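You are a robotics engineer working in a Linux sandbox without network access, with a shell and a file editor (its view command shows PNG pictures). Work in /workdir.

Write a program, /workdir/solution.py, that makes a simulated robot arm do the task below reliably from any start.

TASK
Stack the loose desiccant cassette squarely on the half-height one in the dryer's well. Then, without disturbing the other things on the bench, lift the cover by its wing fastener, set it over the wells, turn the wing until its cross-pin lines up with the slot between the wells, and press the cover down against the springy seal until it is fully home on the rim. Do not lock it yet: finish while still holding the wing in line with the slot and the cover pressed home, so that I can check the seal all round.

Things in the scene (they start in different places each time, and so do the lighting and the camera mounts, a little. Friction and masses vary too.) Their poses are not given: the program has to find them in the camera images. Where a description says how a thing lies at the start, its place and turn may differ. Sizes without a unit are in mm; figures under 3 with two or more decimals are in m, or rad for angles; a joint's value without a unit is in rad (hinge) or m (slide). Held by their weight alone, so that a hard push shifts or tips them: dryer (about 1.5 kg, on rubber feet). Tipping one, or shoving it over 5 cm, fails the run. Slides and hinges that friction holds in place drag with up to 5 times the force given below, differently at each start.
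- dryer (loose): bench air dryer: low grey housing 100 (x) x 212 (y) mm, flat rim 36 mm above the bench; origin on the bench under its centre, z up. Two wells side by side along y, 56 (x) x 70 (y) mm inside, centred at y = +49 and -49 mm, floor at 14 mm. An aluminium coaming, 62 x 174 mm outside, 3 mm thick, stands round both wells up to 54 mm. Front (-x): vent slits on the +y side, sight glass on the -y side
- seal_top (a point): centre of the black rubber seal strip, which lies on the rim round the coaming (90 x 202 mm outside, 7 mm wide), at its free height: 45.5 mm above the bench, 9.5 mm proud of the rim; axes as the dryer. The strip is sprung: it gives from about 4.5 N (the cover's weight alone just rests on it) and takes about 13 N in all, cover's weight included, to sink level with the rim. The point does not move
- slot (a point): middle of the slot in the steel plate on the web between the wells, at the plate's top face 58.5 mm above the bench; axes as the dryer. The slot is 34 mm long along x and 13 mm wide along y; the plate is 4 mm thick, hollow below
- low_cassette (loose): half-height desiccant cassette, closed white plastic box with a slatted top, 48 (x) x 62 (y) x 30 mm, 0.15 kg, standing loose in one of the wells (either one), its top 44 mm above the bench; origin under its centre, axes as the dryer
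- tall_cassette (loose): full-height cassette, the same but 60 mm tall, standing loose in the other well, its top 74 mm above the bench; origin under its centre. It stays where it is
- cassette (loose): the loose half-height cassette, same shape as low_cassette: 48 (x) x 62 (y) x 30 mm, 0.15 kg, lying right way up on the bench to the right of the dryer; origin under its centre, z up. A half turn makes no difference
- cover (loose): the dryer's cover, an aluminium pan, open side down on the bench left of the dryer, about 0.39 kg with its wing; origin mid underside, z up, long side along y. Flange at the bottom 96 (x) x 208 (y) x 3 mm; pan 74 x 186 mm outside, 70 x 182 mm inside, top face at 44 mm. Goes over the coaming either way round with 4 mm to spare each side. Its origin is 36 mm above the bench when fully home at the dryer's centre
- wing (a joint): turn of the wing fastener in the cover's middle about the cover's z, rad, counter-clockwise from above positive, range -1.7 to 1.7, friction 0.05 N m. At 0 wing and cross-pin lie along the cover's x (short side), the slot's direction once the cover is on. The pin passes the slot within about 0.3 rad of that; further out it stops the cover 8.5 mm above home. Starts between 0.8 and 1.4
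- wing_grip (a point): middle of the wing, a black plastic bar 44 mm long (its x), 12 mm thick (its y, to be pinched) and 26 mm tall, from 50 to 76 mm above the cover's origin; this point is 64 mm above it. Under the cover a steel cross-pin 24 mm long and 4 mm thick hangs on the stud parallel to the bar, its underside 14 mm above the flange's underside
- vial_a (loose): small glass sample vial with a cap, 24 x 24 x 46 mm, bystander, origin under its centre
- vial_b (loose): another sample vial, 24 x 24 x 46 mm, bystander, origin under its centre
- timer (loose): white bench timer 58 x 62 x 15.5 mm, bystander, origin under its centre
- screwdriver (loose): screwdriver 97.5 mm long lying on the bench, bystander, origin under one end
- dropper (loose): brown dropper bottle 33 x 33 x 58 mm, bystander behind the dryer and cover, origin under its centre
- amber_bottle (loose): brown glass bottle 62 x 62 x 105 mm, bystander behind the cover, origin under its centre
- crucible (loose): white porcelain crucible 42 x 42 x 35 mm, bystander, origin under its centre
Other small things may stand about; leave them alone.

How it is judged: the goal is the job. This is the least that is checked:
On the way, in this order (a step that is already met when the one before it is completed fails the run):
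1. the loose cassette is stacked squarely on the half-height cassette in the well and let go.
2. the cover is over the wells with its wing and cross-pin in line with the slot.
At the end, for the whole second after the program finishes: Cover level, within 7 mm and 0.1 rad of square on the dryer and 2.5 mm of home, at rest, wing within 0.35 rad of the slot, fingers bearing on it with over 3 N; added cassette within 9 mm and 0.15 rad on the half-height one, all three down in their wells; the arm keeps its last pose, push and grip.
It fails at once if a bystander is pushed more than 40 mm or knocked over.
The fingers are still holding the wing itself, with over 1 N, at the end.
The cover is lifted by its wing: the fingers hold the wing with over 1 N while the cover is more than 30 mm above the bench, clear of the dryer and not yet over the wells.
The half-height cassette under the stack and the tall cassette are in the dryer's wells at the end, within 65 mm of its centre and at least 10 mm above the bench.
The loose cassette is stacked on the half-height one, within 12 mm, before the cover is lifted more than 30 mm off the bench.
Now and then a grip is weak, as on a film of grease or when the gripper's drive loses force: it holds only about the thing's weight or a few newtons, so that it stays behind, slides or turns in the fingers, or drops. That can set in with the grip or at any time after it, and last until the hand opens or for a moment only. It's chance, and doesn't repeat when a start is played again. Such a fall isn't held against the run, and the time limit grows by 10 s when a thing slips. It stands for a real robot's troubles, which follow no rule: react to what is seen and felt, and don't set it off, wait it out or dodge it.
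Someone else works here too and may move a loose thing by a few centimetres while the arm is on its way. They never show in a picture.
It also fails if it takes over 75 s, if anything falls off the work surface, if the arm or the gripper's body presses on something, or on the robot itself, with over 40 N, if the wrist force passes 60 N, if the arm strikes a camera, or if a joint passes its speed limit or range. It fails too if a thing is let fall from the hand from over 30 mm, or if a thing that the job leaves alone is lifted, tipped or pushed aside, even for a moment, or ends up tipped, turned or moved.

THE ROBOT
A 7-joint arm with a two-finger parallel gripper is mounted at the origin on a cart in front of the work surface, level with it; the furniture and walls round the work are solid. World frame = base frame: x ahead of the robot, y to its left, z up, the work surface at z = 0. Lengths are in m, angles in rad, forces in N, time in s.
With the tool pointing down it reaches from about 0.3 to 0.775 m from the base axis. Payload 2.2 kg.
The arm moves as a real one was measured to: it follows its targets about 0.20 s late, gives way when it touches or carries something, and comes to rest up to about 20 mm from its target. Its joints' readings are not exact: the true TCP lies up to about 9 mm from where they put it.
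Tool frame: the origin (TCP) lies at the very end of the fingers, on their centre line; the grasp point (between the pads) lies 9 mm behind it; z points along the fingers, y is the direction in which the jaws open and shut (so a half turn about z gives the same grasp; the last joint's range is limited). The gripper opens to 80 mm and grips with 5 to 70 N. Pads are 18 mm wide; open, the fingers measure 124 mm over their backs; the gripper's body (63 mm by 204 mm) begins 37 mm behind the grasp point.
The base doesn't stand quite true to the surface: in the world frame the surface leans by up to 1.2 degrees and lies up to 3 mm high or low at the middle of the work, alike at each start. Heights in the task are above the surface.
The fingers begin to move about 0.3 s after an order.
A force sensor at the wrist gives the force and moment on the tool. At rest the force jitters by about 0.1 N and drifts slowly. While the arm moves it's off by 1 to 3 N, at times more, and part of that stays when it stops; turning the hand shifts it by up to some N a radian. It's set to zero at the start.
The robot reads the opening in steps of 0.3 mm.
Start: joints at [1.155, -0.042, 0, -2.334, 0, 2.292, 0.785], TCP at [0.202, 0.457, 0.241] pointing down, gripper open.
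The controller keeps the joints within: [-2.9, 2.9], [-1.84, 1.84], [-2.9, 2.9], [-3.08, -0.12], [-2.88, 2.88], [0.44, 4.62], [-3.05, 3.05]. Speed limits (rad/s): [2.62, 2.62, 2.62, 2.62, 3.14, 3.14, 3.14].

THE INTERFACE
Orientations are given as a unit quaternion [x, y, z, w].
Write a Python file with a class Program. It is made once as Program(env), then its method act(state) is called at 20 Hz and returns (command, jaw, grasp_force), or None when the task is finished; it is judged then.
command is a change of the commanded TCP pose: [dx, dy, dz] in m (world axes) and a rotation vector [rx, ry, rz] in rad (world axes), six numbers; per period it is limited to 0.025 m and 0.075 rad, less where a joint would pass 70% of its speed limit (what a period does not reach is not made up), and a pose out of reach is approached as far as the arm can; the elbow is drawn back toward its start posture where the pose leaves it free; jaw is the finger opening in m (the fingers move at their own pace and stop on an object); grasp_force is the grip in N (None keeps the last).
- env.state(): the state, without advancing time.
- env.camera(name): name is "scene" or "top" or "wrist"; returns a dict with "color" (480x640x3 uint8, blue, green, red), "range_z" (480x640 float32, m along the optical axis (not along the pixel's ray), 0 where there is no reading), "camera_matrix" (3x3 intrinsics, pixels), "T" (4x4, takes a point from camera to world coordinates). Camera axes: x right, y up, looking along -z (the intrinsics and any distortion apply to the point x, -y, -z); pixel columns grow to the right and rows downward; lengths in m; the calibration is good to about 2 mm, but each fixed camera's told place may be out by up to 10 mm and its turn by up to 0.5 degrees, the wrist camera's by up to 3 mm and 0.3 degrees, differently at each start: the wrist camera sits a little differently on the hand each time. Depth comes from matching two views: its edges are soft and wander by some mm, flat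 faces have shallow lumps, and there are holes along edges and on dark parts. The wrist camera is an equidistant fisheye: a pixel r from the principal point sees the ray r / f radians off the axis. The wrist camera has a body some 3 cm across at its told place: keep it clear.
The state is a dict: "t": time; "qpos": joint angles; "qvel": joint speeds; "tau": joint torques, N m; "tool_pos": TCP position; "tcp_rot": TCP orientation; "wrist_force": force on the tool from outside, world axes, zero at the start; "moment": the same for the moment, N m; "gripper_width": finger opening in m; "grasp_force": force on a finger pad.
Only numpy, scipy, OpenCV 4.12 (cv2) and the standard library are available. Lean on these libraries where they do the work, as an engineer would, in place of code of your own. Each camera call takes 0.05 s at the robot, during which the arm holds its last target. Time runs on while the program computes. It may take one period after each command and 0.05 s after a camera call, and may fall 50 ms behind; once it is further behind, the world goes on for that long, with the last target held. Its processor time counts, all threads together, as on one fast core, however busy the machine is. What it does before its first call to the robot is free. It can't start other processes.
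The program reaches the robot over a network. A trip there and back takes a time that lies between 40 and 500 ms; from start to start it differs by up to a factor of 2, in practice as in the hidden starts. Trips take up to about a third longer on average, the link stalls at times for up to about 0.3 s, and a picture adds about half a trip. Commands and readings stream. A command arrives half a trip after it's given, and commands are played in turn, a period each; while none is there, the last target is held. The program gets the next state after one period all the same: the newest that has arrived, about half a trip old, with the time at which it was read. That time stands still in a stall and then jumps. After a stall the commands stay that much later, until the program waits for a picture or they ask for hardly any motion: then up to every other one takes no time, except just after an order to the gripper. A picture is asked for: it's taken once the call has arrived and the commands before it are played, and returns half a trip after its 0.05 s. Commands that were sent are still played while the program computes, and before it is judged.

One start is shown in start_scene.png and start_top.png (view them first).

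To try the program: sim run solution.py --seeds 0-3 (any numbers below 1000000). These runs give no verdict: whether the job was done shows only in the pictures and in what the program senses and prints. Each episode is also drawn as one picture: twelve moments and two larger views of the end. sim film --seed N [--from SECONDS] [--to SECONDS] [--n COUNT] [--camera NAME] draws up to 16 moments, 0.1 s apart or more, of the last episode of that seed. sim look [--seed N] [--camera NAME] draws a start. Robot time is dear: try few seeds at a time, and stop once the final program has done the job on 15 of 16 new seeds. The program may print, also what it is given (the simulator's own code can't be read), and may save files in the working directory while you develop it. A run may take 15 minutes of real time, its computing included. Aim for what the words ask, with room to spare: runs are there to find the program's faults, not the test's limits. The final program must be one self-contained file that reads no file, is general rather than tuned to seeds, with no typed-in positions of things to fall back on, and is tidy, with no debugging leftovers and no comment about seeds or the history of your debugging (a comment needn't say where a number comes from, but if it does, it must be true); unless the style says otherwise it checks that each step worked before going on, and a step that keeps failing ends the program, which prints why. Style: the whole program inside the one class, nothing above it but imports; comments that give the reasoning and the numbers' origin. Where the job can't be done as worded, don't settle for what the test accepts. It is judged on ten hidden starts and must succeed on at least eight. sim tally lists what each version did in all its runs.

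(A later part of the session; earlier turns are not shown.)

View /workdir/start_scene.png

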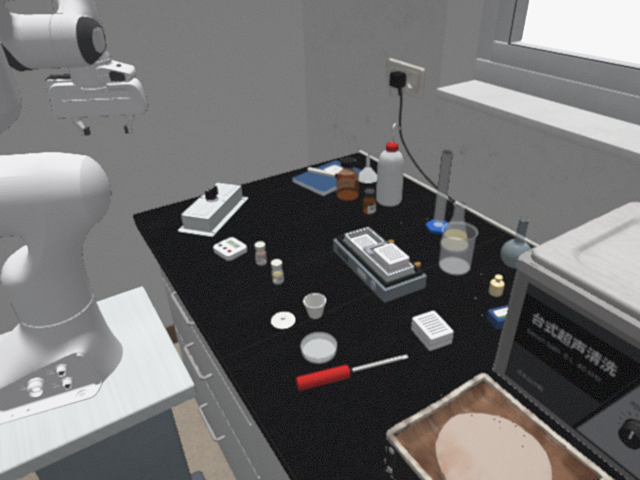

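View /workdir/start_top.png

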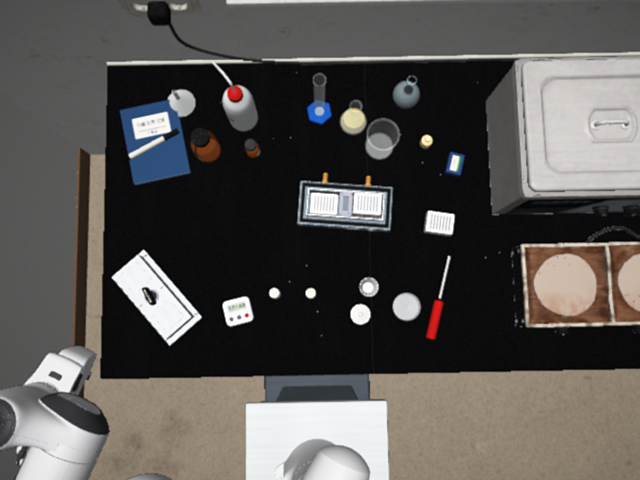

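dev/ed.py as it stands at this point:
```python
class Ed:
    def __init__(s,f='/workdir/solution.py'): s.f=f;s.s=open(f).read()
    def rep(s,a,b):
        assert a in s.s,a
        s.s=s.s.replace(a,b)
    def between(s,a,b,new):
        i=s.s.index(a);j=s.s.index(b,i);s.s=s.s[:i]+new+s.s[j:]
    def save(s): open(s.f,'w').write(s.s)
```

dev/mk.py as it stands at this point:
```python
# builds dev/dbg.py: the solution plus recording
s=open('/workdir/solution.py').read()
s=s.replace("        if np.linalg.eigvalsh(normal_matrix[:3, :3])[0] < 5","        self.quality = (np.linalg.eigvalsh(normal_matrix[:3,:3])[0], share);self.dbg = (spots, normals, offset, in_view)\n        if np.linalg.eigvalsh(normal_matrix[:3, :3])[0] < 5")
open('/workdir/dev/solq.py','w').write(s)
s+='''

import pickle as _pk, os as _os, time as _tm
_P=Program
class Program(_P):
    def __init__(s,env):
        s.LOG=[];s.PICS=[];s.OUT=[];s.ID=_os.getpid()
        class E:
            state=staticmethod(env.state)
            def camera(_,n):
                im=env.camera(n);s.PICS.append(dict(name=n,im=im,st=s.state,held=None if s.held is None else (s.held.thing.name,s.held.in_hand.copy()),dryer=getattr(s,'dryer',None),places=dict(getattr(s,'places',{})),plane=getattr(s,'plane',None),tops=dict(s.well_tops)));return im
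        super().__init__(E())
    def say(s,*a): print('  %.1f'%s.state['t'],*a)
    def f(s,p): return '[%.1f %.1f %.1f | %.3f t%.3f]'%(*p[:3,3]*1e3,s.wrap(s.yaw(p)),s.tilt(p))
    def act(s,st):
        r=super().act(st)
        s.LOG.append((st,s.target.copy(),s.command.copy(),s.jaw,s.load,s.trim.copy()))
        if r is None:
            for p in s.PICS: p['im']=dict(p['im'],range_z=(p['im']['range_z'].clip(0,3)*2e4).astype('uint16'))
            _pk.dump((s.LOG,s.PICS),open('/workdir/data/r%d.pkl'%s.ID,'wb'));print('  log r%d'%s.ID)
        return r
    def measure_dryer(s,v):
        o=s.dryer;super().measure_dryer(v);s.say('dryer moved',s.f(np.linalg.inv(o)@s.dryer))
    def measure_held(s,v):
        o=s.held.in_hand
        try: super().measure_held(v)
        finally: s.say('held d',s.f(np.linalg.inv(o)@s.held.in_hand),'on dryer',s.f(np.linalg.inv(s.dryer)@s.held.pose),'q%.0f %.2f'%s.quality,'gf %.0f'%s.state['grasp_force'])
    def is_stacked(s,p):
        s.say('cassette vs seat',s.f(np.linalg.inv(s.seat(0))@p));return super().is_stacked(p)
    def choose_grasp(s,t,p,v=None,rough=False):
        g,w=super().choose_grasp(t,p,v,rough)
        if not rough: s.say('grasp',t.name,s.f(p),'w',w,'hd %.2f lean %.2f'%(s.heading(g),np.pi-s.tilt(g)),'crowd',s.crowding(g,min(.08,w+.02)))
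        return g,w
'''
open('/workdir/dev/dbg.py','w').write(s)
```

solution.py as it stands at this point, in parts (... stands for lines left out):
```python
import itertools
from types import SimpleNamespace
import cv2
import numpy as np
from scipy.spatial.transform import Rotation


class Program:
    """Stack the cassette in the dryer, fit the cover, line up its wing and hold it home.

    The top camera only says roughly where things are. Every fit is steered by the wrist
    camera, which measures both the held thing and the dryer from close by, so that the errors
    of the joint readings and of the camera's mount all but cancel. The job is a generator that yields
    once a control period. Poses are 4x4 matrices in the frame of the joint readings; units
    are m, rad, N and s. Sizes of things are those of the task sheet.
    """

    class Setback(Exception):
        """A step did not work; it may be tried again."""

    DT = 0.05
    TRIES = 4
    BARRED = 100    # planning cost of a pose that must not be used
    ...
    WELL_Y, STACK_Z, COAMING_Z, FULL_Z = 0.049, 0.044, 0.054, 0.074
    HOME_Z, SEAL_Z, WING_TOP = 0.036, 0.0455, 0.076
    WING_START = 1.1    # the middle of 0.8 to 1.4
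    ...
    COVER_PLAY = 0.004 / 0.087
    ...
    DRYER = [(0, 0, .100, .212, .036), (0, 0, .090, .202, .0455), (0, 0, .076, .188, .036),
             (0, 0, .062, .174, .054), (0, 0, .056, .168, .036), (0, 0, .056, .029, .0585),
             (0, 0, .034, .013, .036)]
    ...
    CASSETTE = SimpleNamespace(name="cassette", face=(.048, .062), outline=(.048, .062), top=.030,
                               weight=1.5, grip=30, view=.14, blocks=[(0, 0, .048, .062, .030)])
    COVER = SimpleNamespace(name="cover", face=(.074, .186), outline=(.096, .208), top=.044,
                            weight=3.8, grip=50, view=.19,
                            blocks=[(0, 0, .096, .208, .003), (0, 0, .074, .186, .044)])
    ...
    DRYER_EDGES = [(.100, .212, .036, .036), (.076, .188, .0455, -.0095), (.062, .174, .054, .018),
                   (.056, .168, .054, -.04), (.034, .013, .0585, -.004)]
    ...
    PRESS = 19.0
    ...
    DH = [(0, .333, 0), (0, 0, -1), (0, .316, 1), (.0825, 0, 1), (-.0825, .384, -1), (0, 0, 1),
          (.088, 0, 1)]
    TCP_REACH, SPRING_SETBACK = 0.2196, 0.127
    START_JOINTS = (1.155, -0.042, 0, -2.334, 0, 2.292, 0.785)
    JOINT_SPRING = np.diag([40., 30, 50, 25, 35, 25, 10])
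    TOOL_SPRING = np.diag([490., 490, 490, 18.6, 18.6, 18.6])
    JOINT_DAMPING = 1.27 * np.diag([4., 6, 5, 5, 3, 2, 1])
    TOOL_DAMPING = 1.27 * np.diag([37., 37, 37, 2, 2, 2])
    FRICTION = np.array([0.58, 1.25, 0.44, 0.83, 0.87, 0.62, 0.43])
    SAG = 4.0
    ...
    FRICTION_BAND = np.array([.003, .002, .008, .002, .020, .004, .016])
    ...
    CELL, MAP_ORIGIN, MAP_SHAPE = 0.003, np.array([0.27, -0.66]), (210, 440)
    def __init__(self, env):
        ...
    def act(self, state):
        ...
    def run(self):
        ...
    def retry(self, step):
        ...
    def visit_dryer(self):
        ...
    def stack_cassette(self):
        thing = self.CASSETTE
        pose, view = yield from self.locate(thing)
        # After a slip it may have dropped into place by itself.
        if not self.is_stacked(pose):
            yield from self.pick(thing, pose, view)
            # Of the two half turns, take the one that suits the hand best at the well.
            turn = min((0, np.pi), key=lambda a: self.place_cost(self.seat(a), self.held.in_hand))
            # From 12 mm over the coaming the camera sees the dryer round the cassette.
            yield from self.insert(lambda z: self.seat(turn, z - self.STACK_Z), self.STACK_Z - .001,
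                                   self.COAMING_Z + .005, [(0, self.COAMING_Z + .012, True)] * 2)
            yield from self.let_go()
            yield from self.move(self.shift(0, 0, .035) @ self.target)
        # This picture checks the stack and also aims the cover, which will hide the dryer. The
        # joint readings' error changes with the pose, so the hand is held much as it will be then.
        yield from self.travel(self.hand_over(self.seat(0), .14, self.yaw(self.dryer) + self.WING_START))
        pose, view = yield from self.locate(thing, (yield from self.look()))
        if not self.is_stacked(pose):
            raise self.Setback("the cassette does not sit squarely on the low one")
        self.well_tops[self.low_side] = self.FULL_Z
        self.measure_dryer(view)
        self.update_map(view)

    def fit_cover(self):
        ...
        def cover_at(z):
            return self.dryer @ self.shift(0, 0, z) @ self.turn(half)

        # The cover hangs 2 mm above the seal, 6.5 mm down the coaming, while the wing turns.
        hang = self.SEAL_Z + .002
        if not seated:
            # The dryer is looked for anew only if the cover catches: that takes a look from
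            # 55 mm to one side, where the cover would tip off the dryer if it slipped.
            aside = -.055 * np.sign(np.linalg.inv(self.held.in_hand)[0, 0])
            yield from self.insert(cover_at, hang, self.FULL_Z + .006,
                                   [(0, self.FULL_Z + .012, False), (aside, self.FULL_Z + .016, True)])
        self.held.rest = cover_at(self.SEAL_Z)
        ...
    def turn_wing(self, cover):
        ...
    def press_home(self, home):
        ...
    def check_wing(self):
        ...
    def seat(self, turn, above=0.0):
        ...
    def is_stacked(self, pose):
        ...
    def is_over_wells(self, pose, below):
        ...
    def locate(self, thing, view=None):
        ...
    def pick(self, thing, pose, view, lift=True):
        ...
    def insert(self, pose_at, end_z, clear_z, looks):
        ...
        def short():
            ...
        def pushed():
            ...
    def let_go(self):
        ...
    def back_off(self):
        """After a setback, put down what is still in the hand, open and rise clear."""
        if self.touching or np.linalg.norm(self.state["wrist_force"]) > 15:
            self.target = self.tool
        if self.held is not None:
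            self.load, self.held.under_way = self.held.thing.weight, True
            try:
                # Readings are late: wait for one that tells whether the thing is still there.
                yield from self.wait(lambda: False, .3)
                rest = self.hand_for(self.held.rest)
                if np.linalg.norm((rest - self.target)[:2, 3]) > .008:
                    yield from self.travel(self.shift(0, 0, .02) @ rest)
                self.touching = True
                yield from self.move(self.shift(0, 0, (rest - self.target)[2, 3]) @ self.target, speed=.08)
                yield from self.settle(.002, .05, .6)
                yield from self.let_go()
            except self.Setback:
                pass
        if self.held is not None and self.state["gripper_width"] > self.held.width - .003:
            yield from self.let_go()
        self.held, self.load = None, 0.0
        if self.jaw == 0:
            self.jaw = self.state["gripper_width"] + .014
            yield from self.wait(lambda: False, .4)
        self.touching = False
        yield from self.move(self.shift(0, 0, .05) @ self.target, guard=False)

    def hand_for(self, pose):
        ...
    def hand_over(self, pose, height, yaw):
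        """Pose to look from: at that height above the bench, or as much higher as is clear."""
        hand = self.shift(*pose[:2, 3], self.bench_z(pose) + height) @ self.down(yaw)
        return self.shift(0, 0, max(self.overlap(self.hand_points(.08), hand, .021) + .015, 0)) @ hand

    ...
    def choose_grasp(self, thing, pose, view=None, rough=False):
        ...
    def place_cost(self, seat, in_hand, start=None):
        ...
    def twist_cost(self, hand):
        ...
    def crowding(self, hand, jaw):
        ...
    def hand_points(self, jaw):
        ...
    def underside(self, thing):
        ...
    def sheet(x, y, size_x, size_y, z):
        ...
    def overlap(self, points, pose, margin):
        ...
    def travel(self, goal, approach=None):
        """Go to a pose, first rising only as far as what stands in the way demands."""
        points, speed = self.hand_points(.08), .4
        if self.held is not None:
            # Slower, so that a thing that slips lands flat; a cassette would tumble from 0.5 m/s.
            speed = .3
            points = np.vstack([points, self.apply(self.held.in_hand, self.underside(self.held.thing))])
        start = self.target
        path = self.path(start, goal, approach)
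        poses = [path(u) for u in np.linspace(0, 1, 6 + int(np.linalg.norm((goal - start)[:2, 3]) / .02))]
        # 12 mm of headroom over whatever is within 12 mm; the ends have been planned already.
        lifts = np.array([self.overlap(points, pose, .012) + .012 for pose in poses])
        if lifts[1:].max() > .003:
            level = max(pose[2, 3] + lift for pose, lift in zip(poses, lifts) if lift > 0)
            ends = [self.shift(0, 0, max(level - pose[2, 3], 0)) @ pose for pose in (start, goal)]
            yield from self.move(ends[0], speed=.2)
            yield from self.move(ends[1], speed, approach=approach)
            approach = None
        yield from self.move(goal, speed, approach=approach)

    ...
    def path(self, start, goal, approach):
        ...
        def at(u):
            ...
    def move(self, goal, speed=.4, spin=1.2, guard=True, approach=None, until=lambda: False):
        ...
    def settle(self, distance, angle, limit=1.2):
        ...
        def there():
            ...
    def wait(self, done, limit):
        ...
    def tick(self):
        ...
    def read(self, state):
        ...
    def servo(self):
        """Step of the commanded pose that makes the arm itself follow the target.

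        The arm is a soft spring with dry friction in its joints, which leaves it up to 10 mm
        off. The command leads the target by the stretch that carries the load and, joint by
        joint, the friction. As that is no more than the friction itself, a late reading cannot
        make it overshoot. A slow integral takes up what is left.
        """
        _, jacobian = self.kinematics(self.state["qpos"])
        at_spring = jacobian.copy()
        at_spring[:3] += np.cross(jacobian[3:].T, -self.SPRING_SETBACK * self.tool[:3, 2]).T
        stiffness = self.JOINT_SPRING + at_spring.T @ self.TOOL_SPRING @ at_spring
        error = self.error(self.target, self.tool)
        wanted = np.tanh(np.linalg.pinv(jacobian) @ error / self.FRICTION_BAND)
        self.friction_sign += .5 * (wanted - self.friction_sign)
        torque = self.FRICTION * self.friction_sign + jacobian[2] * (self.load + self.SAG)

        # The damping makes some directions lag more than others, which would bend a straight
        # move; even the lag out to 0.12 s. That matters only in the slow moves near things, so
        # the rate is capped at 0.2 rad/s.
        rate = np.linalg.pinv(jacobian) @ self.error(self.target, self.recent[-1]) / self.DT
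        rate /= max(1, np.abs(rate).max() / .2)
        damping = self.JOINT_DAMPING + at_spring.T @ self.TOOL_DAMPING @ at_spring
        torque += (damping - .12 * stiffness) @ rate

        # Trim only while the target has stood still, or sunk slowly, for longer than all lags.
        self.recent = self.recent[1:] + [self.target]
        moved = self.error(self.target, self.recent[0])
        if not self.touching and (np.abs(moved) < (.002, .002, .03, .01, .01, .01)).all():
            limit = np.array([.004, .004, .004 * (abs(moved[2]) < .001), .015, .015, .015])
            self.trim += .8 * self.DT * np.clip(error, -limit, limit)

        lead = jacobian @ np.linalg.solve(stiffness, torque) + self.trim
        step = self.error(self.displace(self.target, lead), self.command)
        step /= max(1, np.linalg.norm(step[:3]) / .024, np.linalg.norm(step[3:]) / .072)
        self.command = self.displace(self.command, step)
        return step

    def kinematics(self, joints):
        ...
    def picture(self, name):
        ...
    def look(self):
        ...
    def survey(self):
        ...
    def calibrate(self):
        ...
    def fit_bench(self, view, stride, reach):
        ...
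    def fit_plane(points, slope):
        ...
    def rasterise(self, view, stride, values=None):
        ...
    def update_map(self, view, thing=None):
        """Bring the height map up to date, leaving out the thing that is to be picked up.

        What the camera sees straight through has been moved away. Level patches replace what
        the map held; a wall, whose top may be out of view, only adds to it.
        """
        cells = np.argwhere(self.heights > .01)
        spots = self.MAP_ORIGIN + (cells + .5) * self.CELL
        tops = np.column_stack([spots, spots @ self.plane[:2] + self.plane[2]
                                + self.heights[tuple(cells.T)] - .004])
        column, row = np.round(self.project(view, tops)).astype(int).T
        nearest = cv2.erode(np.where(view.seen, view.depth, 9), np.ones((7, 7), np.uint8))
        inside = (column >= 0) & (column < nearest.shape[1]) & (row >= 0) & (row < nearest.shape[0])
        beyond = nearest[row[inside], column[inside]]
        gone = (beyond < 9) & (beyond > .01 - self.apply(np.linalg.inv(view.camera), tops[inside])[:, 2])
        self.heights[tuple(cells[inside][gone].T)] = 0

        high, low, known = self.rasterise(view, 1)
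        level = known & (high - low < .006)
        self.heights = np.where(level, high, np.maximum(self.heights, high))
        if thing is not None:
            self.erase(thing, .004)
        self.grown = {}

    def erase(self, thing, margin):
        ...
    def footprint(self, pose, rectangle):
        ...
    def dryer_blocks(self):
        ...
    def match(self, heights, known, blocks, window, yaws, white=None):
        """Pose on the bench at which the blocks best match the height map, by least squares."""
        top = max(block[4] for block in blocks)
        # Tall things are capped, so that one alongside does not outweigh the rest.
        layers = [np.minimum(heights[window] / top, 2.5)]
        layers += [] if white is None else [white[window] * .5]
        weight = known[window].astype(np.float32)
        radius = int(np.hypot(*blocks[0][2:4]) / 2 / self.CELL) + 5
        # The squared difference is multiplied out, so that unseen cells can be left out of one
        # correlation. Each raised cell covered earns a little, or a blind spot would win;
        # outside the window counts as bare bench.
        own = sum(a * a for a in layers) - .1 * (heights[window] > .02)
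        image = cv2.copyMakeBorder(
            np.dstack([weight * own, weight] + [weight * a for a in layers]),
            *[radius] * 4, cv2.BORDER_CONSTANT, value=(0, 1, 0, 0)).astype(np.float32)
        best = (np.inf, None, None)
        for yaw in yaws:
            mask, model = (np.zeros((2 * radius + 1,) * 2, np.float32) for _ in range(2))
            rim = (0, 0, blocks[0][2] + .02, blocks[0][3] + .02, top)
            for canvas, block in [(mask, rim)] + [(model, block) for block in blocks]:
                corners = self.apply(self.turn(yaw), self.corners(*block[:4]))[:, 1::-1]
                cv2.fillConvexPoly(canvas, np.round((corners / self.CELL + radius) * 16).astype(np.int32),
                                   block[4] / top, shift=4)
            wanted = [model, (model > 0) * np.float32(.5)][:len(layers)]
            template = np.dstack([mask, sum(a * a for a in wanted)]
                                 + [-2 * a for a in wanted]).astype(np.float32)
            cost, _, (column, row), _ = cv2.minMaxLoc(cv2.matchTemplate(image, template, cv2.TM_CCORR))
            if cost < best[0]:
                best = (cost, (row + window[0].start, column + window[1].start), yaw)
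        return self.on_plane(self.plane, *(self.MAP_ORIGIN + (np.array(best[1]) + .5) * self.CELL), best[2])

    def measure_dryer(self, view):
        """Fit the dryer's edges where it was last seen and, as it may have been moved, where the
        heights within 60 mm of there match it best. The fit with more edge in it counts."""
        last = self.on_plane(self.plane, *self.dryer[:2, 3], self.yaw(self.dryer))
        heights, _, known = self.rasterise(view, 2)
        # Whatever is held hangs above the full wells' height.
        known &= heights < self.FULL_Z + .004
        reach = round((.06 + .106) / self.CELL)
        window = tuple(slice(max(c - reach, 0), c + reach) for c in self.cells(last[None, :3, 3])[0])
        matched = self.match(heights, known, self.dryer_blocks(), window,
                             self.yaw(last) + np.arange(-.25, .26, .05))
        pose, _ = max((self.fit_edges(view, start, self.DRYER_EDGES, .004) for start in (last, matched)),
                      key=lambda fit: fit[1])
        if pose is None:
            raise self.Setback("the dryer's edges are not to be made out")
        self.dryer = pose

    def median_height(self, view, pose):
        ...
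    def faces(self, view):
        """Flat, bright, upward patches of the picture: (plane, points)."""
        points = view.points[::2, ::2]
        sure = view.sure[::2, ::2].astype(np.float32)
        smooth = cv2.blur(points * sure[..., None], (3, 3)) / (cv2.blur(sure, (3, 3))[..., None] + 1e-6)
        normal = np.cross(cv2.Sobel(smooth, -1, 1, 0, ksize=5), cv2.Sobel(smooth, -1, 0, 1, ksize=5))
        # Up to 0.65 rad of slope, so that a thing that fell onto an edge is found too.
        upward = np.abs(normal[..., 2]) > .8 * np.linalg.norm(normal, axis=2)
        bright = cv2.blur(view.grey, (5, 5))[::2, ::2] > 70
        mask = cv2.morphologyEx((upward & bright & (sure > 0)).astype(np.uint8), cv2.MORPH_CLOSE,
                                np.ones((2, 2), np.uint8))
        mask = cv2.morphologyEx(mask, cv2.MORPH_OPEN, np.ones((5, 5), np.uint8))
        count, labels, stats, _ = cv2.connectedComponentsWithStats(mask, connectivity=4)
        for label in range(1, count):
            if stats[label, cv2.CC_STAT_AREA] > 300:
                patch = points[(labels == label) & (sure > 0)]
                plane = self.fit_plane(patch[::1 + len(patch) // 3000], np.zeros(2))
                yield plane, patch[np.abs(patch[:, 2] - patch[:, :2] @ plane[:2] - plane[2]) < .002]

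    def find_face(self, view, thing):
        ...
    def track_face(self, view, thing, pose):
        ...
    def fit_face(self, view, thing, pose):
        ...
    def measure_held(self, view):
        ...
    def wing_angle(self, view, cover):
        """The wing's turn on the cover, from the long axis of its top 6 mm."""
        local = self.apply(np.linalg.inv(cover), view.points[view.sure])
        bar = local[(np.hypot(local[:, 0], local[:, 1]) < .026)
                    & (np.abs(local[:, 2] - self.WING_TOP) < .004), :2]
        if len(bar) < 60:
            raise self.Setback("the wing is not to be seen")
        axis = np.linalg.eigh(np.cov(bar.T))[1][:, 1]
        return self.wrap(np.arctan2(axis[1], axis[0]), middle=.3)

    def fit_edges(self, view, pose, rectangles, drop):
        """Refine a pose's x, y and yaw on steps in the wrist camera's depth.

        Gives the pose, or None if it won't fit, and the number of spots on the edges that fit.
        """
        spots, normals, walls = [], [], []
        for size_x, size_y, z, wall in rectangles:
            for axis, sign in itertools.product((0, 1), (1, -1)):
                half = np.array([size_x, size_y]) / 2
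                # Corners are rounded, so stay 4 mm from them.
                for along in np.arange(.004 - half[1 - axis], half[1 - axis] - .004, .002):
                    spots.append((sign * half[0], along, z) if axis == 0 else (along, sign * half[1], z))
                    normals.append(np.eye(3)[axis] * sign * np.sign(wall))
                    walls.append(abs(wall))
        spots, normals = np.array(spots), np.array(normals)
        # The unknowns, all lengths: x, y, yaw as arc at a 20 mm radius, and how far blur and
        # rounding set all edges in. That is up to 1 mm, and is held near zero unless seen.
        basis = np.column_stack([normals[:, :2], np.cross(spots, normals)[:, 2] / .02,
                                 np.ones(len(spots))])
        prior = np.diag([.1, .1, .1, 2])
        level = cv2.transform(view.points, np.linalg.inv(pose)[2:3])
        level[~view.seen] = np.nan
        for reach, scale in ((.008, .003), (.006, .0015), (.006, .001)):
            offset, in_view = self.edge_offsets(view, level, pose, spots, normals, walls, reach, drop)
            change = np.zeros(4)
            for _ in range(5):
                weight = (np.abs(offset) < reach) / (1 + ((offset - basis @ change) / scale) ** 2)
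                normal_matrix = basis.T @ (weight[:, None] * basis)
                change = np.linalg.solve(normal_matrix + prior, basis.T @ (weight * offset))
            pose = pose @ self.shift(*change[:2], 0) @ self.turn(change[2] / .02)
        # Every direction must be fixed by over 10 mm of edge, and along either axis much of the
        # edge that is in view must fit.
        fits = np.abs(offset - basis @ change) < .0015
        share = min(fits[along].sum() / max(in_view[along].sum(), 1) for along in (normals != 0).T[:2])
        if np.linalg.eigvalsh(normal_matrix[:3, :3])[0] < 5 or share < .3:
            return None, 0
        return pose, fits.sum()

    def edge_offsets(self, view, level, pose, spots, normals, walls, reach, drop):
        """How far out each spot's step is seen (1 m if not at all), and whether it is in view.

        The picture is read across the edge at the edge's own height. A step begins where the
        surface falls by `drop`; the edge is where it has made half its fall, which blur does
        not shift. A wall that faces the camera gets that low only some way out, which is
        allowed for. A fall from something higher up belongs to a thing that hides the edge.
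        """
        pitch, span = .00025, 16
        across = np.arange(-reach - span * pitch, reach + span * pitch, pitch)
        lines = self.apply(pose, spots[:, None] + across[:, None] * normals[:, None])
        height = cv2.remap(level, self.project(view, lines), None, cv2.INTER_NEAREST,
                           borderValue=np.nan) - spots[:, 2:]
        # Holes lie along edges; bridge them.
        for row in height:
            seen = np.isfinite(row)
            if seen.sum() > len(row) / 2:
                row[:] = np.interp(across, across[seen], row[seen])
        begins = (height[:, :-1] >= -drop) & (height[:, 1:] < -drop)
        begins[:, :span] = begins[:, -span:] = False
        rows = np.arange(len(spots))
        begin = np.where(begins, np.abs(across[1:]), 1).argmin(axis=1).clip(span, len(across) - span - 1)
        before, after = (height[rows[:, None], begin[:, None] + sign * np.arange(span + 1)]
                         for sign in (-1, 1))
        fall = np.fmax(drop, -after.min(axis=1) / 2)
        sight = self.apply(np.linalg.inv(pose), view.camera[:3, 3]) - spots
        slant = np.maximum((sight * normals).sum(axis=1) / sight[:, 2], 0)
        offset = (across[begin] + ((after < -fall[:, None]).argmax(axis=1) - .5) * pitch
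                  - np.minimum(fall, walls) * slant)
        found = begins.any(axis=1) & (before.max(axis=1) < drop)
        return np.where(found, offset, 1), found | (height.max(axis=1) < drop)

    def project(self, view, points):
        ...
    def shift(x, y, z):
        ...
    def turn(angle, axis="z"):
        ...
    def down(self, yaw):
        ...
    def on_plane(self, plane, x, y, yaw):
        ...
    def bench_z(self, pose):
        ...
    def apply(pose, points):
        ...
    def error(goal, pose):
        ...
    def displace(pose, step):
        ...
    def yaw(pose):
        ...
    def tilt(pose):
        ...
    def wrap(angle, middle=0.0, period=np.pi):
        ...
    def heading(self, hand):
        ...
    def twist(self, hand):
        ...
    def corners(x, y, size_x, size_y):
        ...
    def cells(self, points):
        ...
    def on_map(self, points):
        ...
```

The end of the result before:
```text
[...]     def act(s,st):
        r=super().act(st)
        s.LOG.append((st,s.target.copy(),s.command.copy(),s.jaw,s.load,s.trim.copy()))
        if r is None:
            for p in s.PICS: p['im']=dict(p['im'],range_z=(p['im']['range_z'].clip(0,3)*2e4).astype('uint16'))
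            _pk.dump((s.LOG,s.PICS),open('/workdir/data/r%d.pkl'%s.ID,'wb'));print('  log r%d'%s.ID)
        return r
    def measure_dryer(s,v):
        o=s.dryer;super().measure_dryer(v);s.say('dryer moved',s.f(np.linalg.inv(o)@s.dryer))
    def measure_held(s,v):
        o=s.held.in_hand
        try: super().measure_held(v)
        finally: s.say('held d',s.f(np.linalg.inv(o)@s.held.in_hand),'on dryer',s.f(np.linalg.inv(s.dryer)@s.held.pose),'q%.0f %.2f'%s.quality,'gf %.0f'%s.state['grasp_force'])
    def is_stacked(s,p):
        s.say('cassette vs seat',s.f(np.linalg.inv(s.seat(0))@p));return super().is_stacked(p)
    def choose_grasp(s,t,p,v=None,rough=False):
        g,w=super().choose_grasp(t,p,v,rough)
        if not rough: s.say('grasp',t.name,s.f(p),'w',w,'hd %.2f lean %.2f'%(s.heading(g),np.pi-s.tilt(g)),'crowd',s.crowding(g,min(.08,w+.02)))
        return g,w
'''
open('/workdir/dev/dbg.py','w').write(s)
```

```bash
cd /workdir && cat > /tmp/e.py <<'EOF'
import sys; sys.path.insert(0,'/workdir/dev')
from ed import Ed
e=Ed()
e.rep('''    of the joint readings and of the camera's mount all but cancel. The job is a generator that yields
    once a control period. Poses are 4x4 matrices in the frame of the joint readings; units
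    are m, rad, N and s. Sizes of things are those of the task sheet.
''','''    of the joint readings and of the camera's mount all but cancel. The job is a generator that
    yields once a control period. Poses are 4x4 matrices in the frame of the joint readings;
    units are m, rad, N and s. Sizes are those of the task sheet unless a comment says otherwise.
''')
e.rep("from the long axis of its top 6 mm.","from the long axis of its top.")
e.rep("That is up to 1 mm, and is held near zero unless seen.","That is up to 2 mm, and is held near zero unless seen.")
e.rep("        # 12 mm of headroom over whatever is within 12 mm; the ends have been planned already.\n","        # Keep 12 mm of headroom over whatever is within 12 mm.\n")
e.rep('''        joint, the friction. As that is no more than the friction itself, a late reading cannot
        make it overshoot. A slow integral takes up what is left.''','''        joint, the friction. As that is no more than the friction itself, late readings cause
        little overshoot. A slow integral takes up what is left.''')
e.rep('''        yield from self.travel(self.hand_over(self.seat(0), .14, self.yaw(self.dryer) + self.WING_START))
''','''        yaw = self.yaw(self.dryer) + self.WING_START
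        yield from self.travel(self.hand_over(self.seat(0), .14, yaw))
''')
e.rep('''            yield from self.insert(cover_at, hang, self.FULL_Z + .006,
                                   [(0, self.FULL_Z + .012, False), (aside, self.FULL_Z + .016, True)])
''','''            looks = [(0, self.FULL_Z + .012, False), (aside, self.FULL_Z + .016, True)]
            yield from self.insert(cover_at, hang, self.FULL_Z + .006, looks)
''')
e.rep('''                yield from self.move(self.shift(0, 0, (rest - self.target)[2, 3]) @ self.target, speed=.08)
''','''                down = self.shift(0, 0, (rest - self.target)[2, 3])
                yield from self.move(down @ self.target, speed=.08)
''')
e.rep('''        return self.shift(0, 0, max(self.overlap(self.hand_points(.08), hand, .021) + .015, 0)) @ hand
''','''        rise = max(self.overlap(self.hand_points(.08), hand, .021) + .015, 0)
        return self.shift(0, 0, rise) @ hand
''')
e.rep('''        poses = [path(u) for u in np.linspace(0, 1, 6 + int(np.linalg.norm((goal - start)[:2, 3]) / .02))]
''','''        count = 6 + int(np.linalg.norm((goal - start)[:2, 3]) / .02)
        poses = [path(u) for u in np.linspace(0, 1, count)]
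''')
e.rep('''        gone = (beyond < 9) & (beyond > .01 - self.apply(np.linalg.inv(view.camera), tops[inside])[:, 2])
''','''        depth = -self.apply(np.linalg.inv(view.camera), tops[inside])[:, 2]
        gone = (beyond < 9) & (beyond > depth + .01)
''')
e.rep('''                cv2.fillConvexPoly(canvas, np.round((corners / self.CELL + radius) * 16).astype(np.int32),
                                   block[4] / top, shift=4)
''','''                corners = np.round((corners / self.CELL + radius) * 16).astype(np.int32)
                cv2.fillConvexPoly(canvas, corners, block[4] / top, shift=4)
''')
e.rep('''            cost, _, (column, row), _ = cv2.minMaxLoc(cv2.matchTemplate(image, template, cv2.TM_CCORR))
''','''            costs = cv2.matchTemplate(image, template, cv2.TM_CCORR)
            cost, _, (column, row), _ = cv2.minMaxLoc(costs)
''')
e.rep('''        return self.on_plane(self.plane, *(self.MAP_ORIGIN + (np.array(best[1]) + .5) * self.CELL), best[2])
''','''        _, cell, yaw = best
        return self.on_plane(self.plane, *(self.MAP_ORIGIN + (np.array(cell) + .5) * self.CELL), yaw)
''')
e.rep('''        pose, _ = max((self.fit_edges(view, start, self.DRYER_EDGES, .004) for start in (last, matched)),
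                      key=lambda fit: fit[1])
''','''        fits = [self.fit_edges(view, start, self.DRYER_EDGES, .004) for start in (last, matched)]
        pose, _ = max(fits, key=lambda fit: fit[1])
''')
e.rep('''        smooth = cv2.blur(points * sure[..., None], (3, 3)) / (cv2.blur(sure, (3, 3))[..., None] + 1e-6)
''','''        share = cv2.blur(sure, (3, 3))[..., None] + 1e-6
        smooth = cv2.blur(points * sure[..., None], (3, 3)) / share
''')
e.rep('''                    spots.append((sign * half[0], along, z) if axis == 0 else (along, sign * half[1], z))
''','''                    out = sign * half[axis]
                    spots.append((out, along, z) if axis == 0 else (along, out, z))
''')
e.rep('''        begin = np.where(begins, np.abs(across[1:]), 1).argmin(axis=1).clip(span, len(across) - span - 1)
''','''        begin = np.where(begins, np.abs(across[1:]), 1).argmin(axis=1)
        begin = begin.clip(span, len(across) - span - 1)
''')
e.rep('''        share = min(fits[along].sum() / max(in_view[along].sum(), 1) for along in (normals != 0).T[:2])
''','''        share = min(fits[along].sum() / max(in_view[along].sum(), 1)
                    for along in (normals != 0).T[:2])
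''')
e.save()
EOF
python3 /tmp/e.py && awk 'length>102{print FILENAME": "FNR": "length}' solution.py; python3 -m py_compile solution.py && python3 dev/mk.py && sim run solution.py --seeds 29,31
```

```text
solution.py: 511: 104
seed 29: ran (49.78 s, 1.07 s of it while the program computed)
  peaks (forces smoothed over 0.04 s; joint_speed as a share of its limit): {'wrist_N': 20.12, 'joint_speed': 0.38}
  printed:
    Cover 0.1 mm above home, pressed with 19.3 N.
    Done at 48.3 s: cover held home, wing in line with the slot.
seed 31: ran (44.56 s, 1.12 s of it while the program computed)
  peaks (forces smoothed over 0.04 s; joint_speed as a share of its limit): {'wrist_N': 21.49, 'joint_speed': 0.49}; upsets: ['cassette was moved 18 mm at 5.7 s']
  printed:
    Cover 0.4 mm above home, pressed with 20.2 N.
    Done at 43.1 s: cover held home, wing in line with the slot.
seed 29 drawn, picture: /workdir/pics/film_66_29.png
seed 31 drawn, picture: /workdir/pics/film_66_31.png
2 run
```

View /workdir/pics/film_66_29.png

```bash
cd /workdir && sed -n 509,513p solution.py
```

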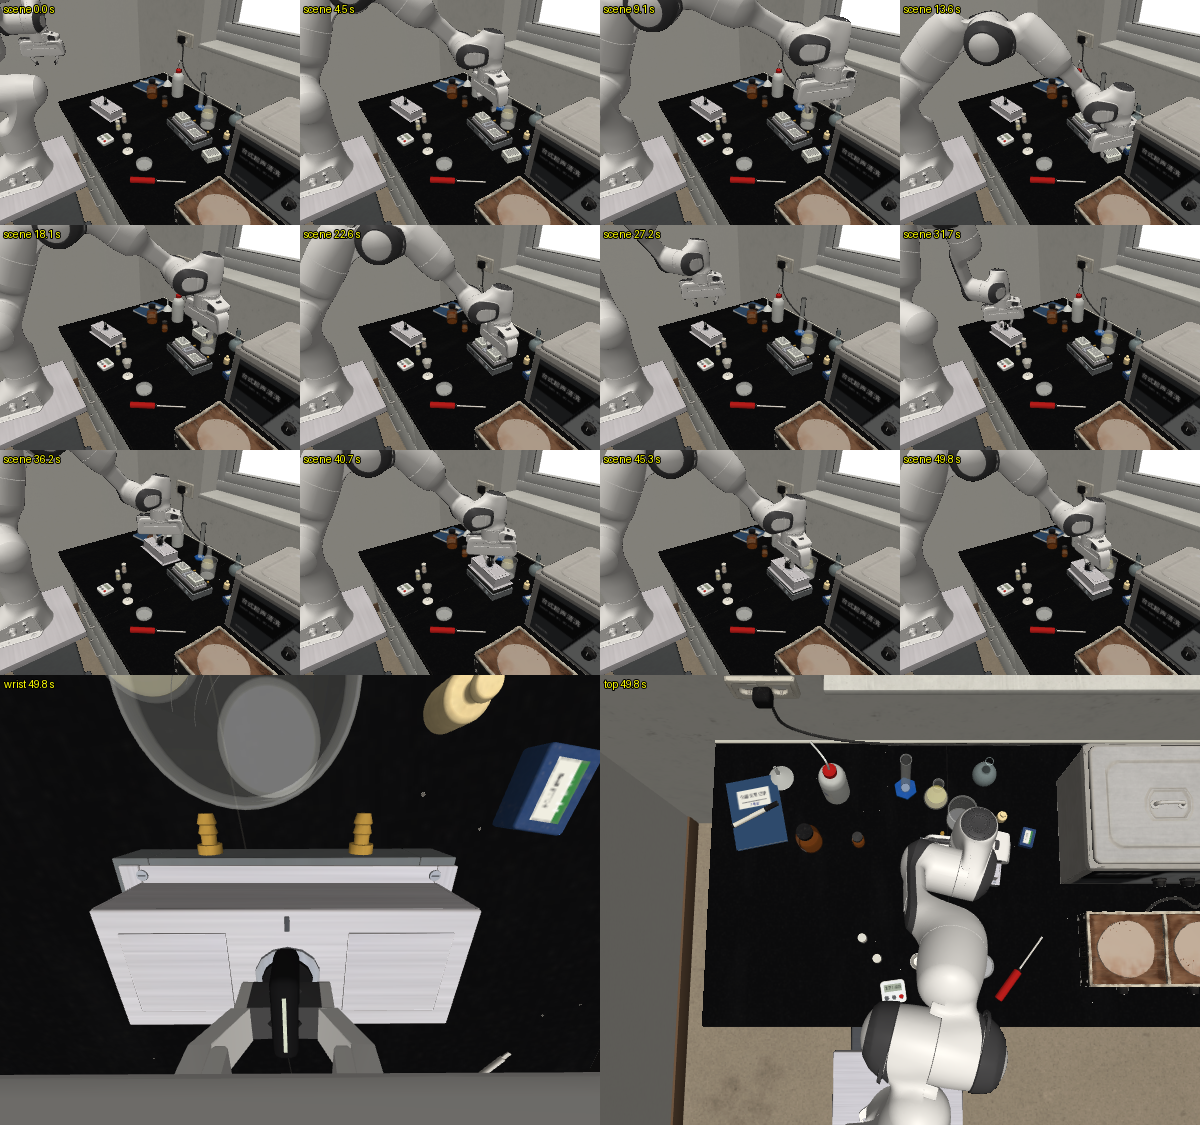

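```text
            # Slower, so that a thing that slips lands flat; a cassette would tumble from 0.5 m/s.
            speed = .3
            points = np.vstack([points, self.apply(self.held.in_hand, self.underside(self.held.thing))])
        start = self.target
        path = self.path(start, goal, approach)
```

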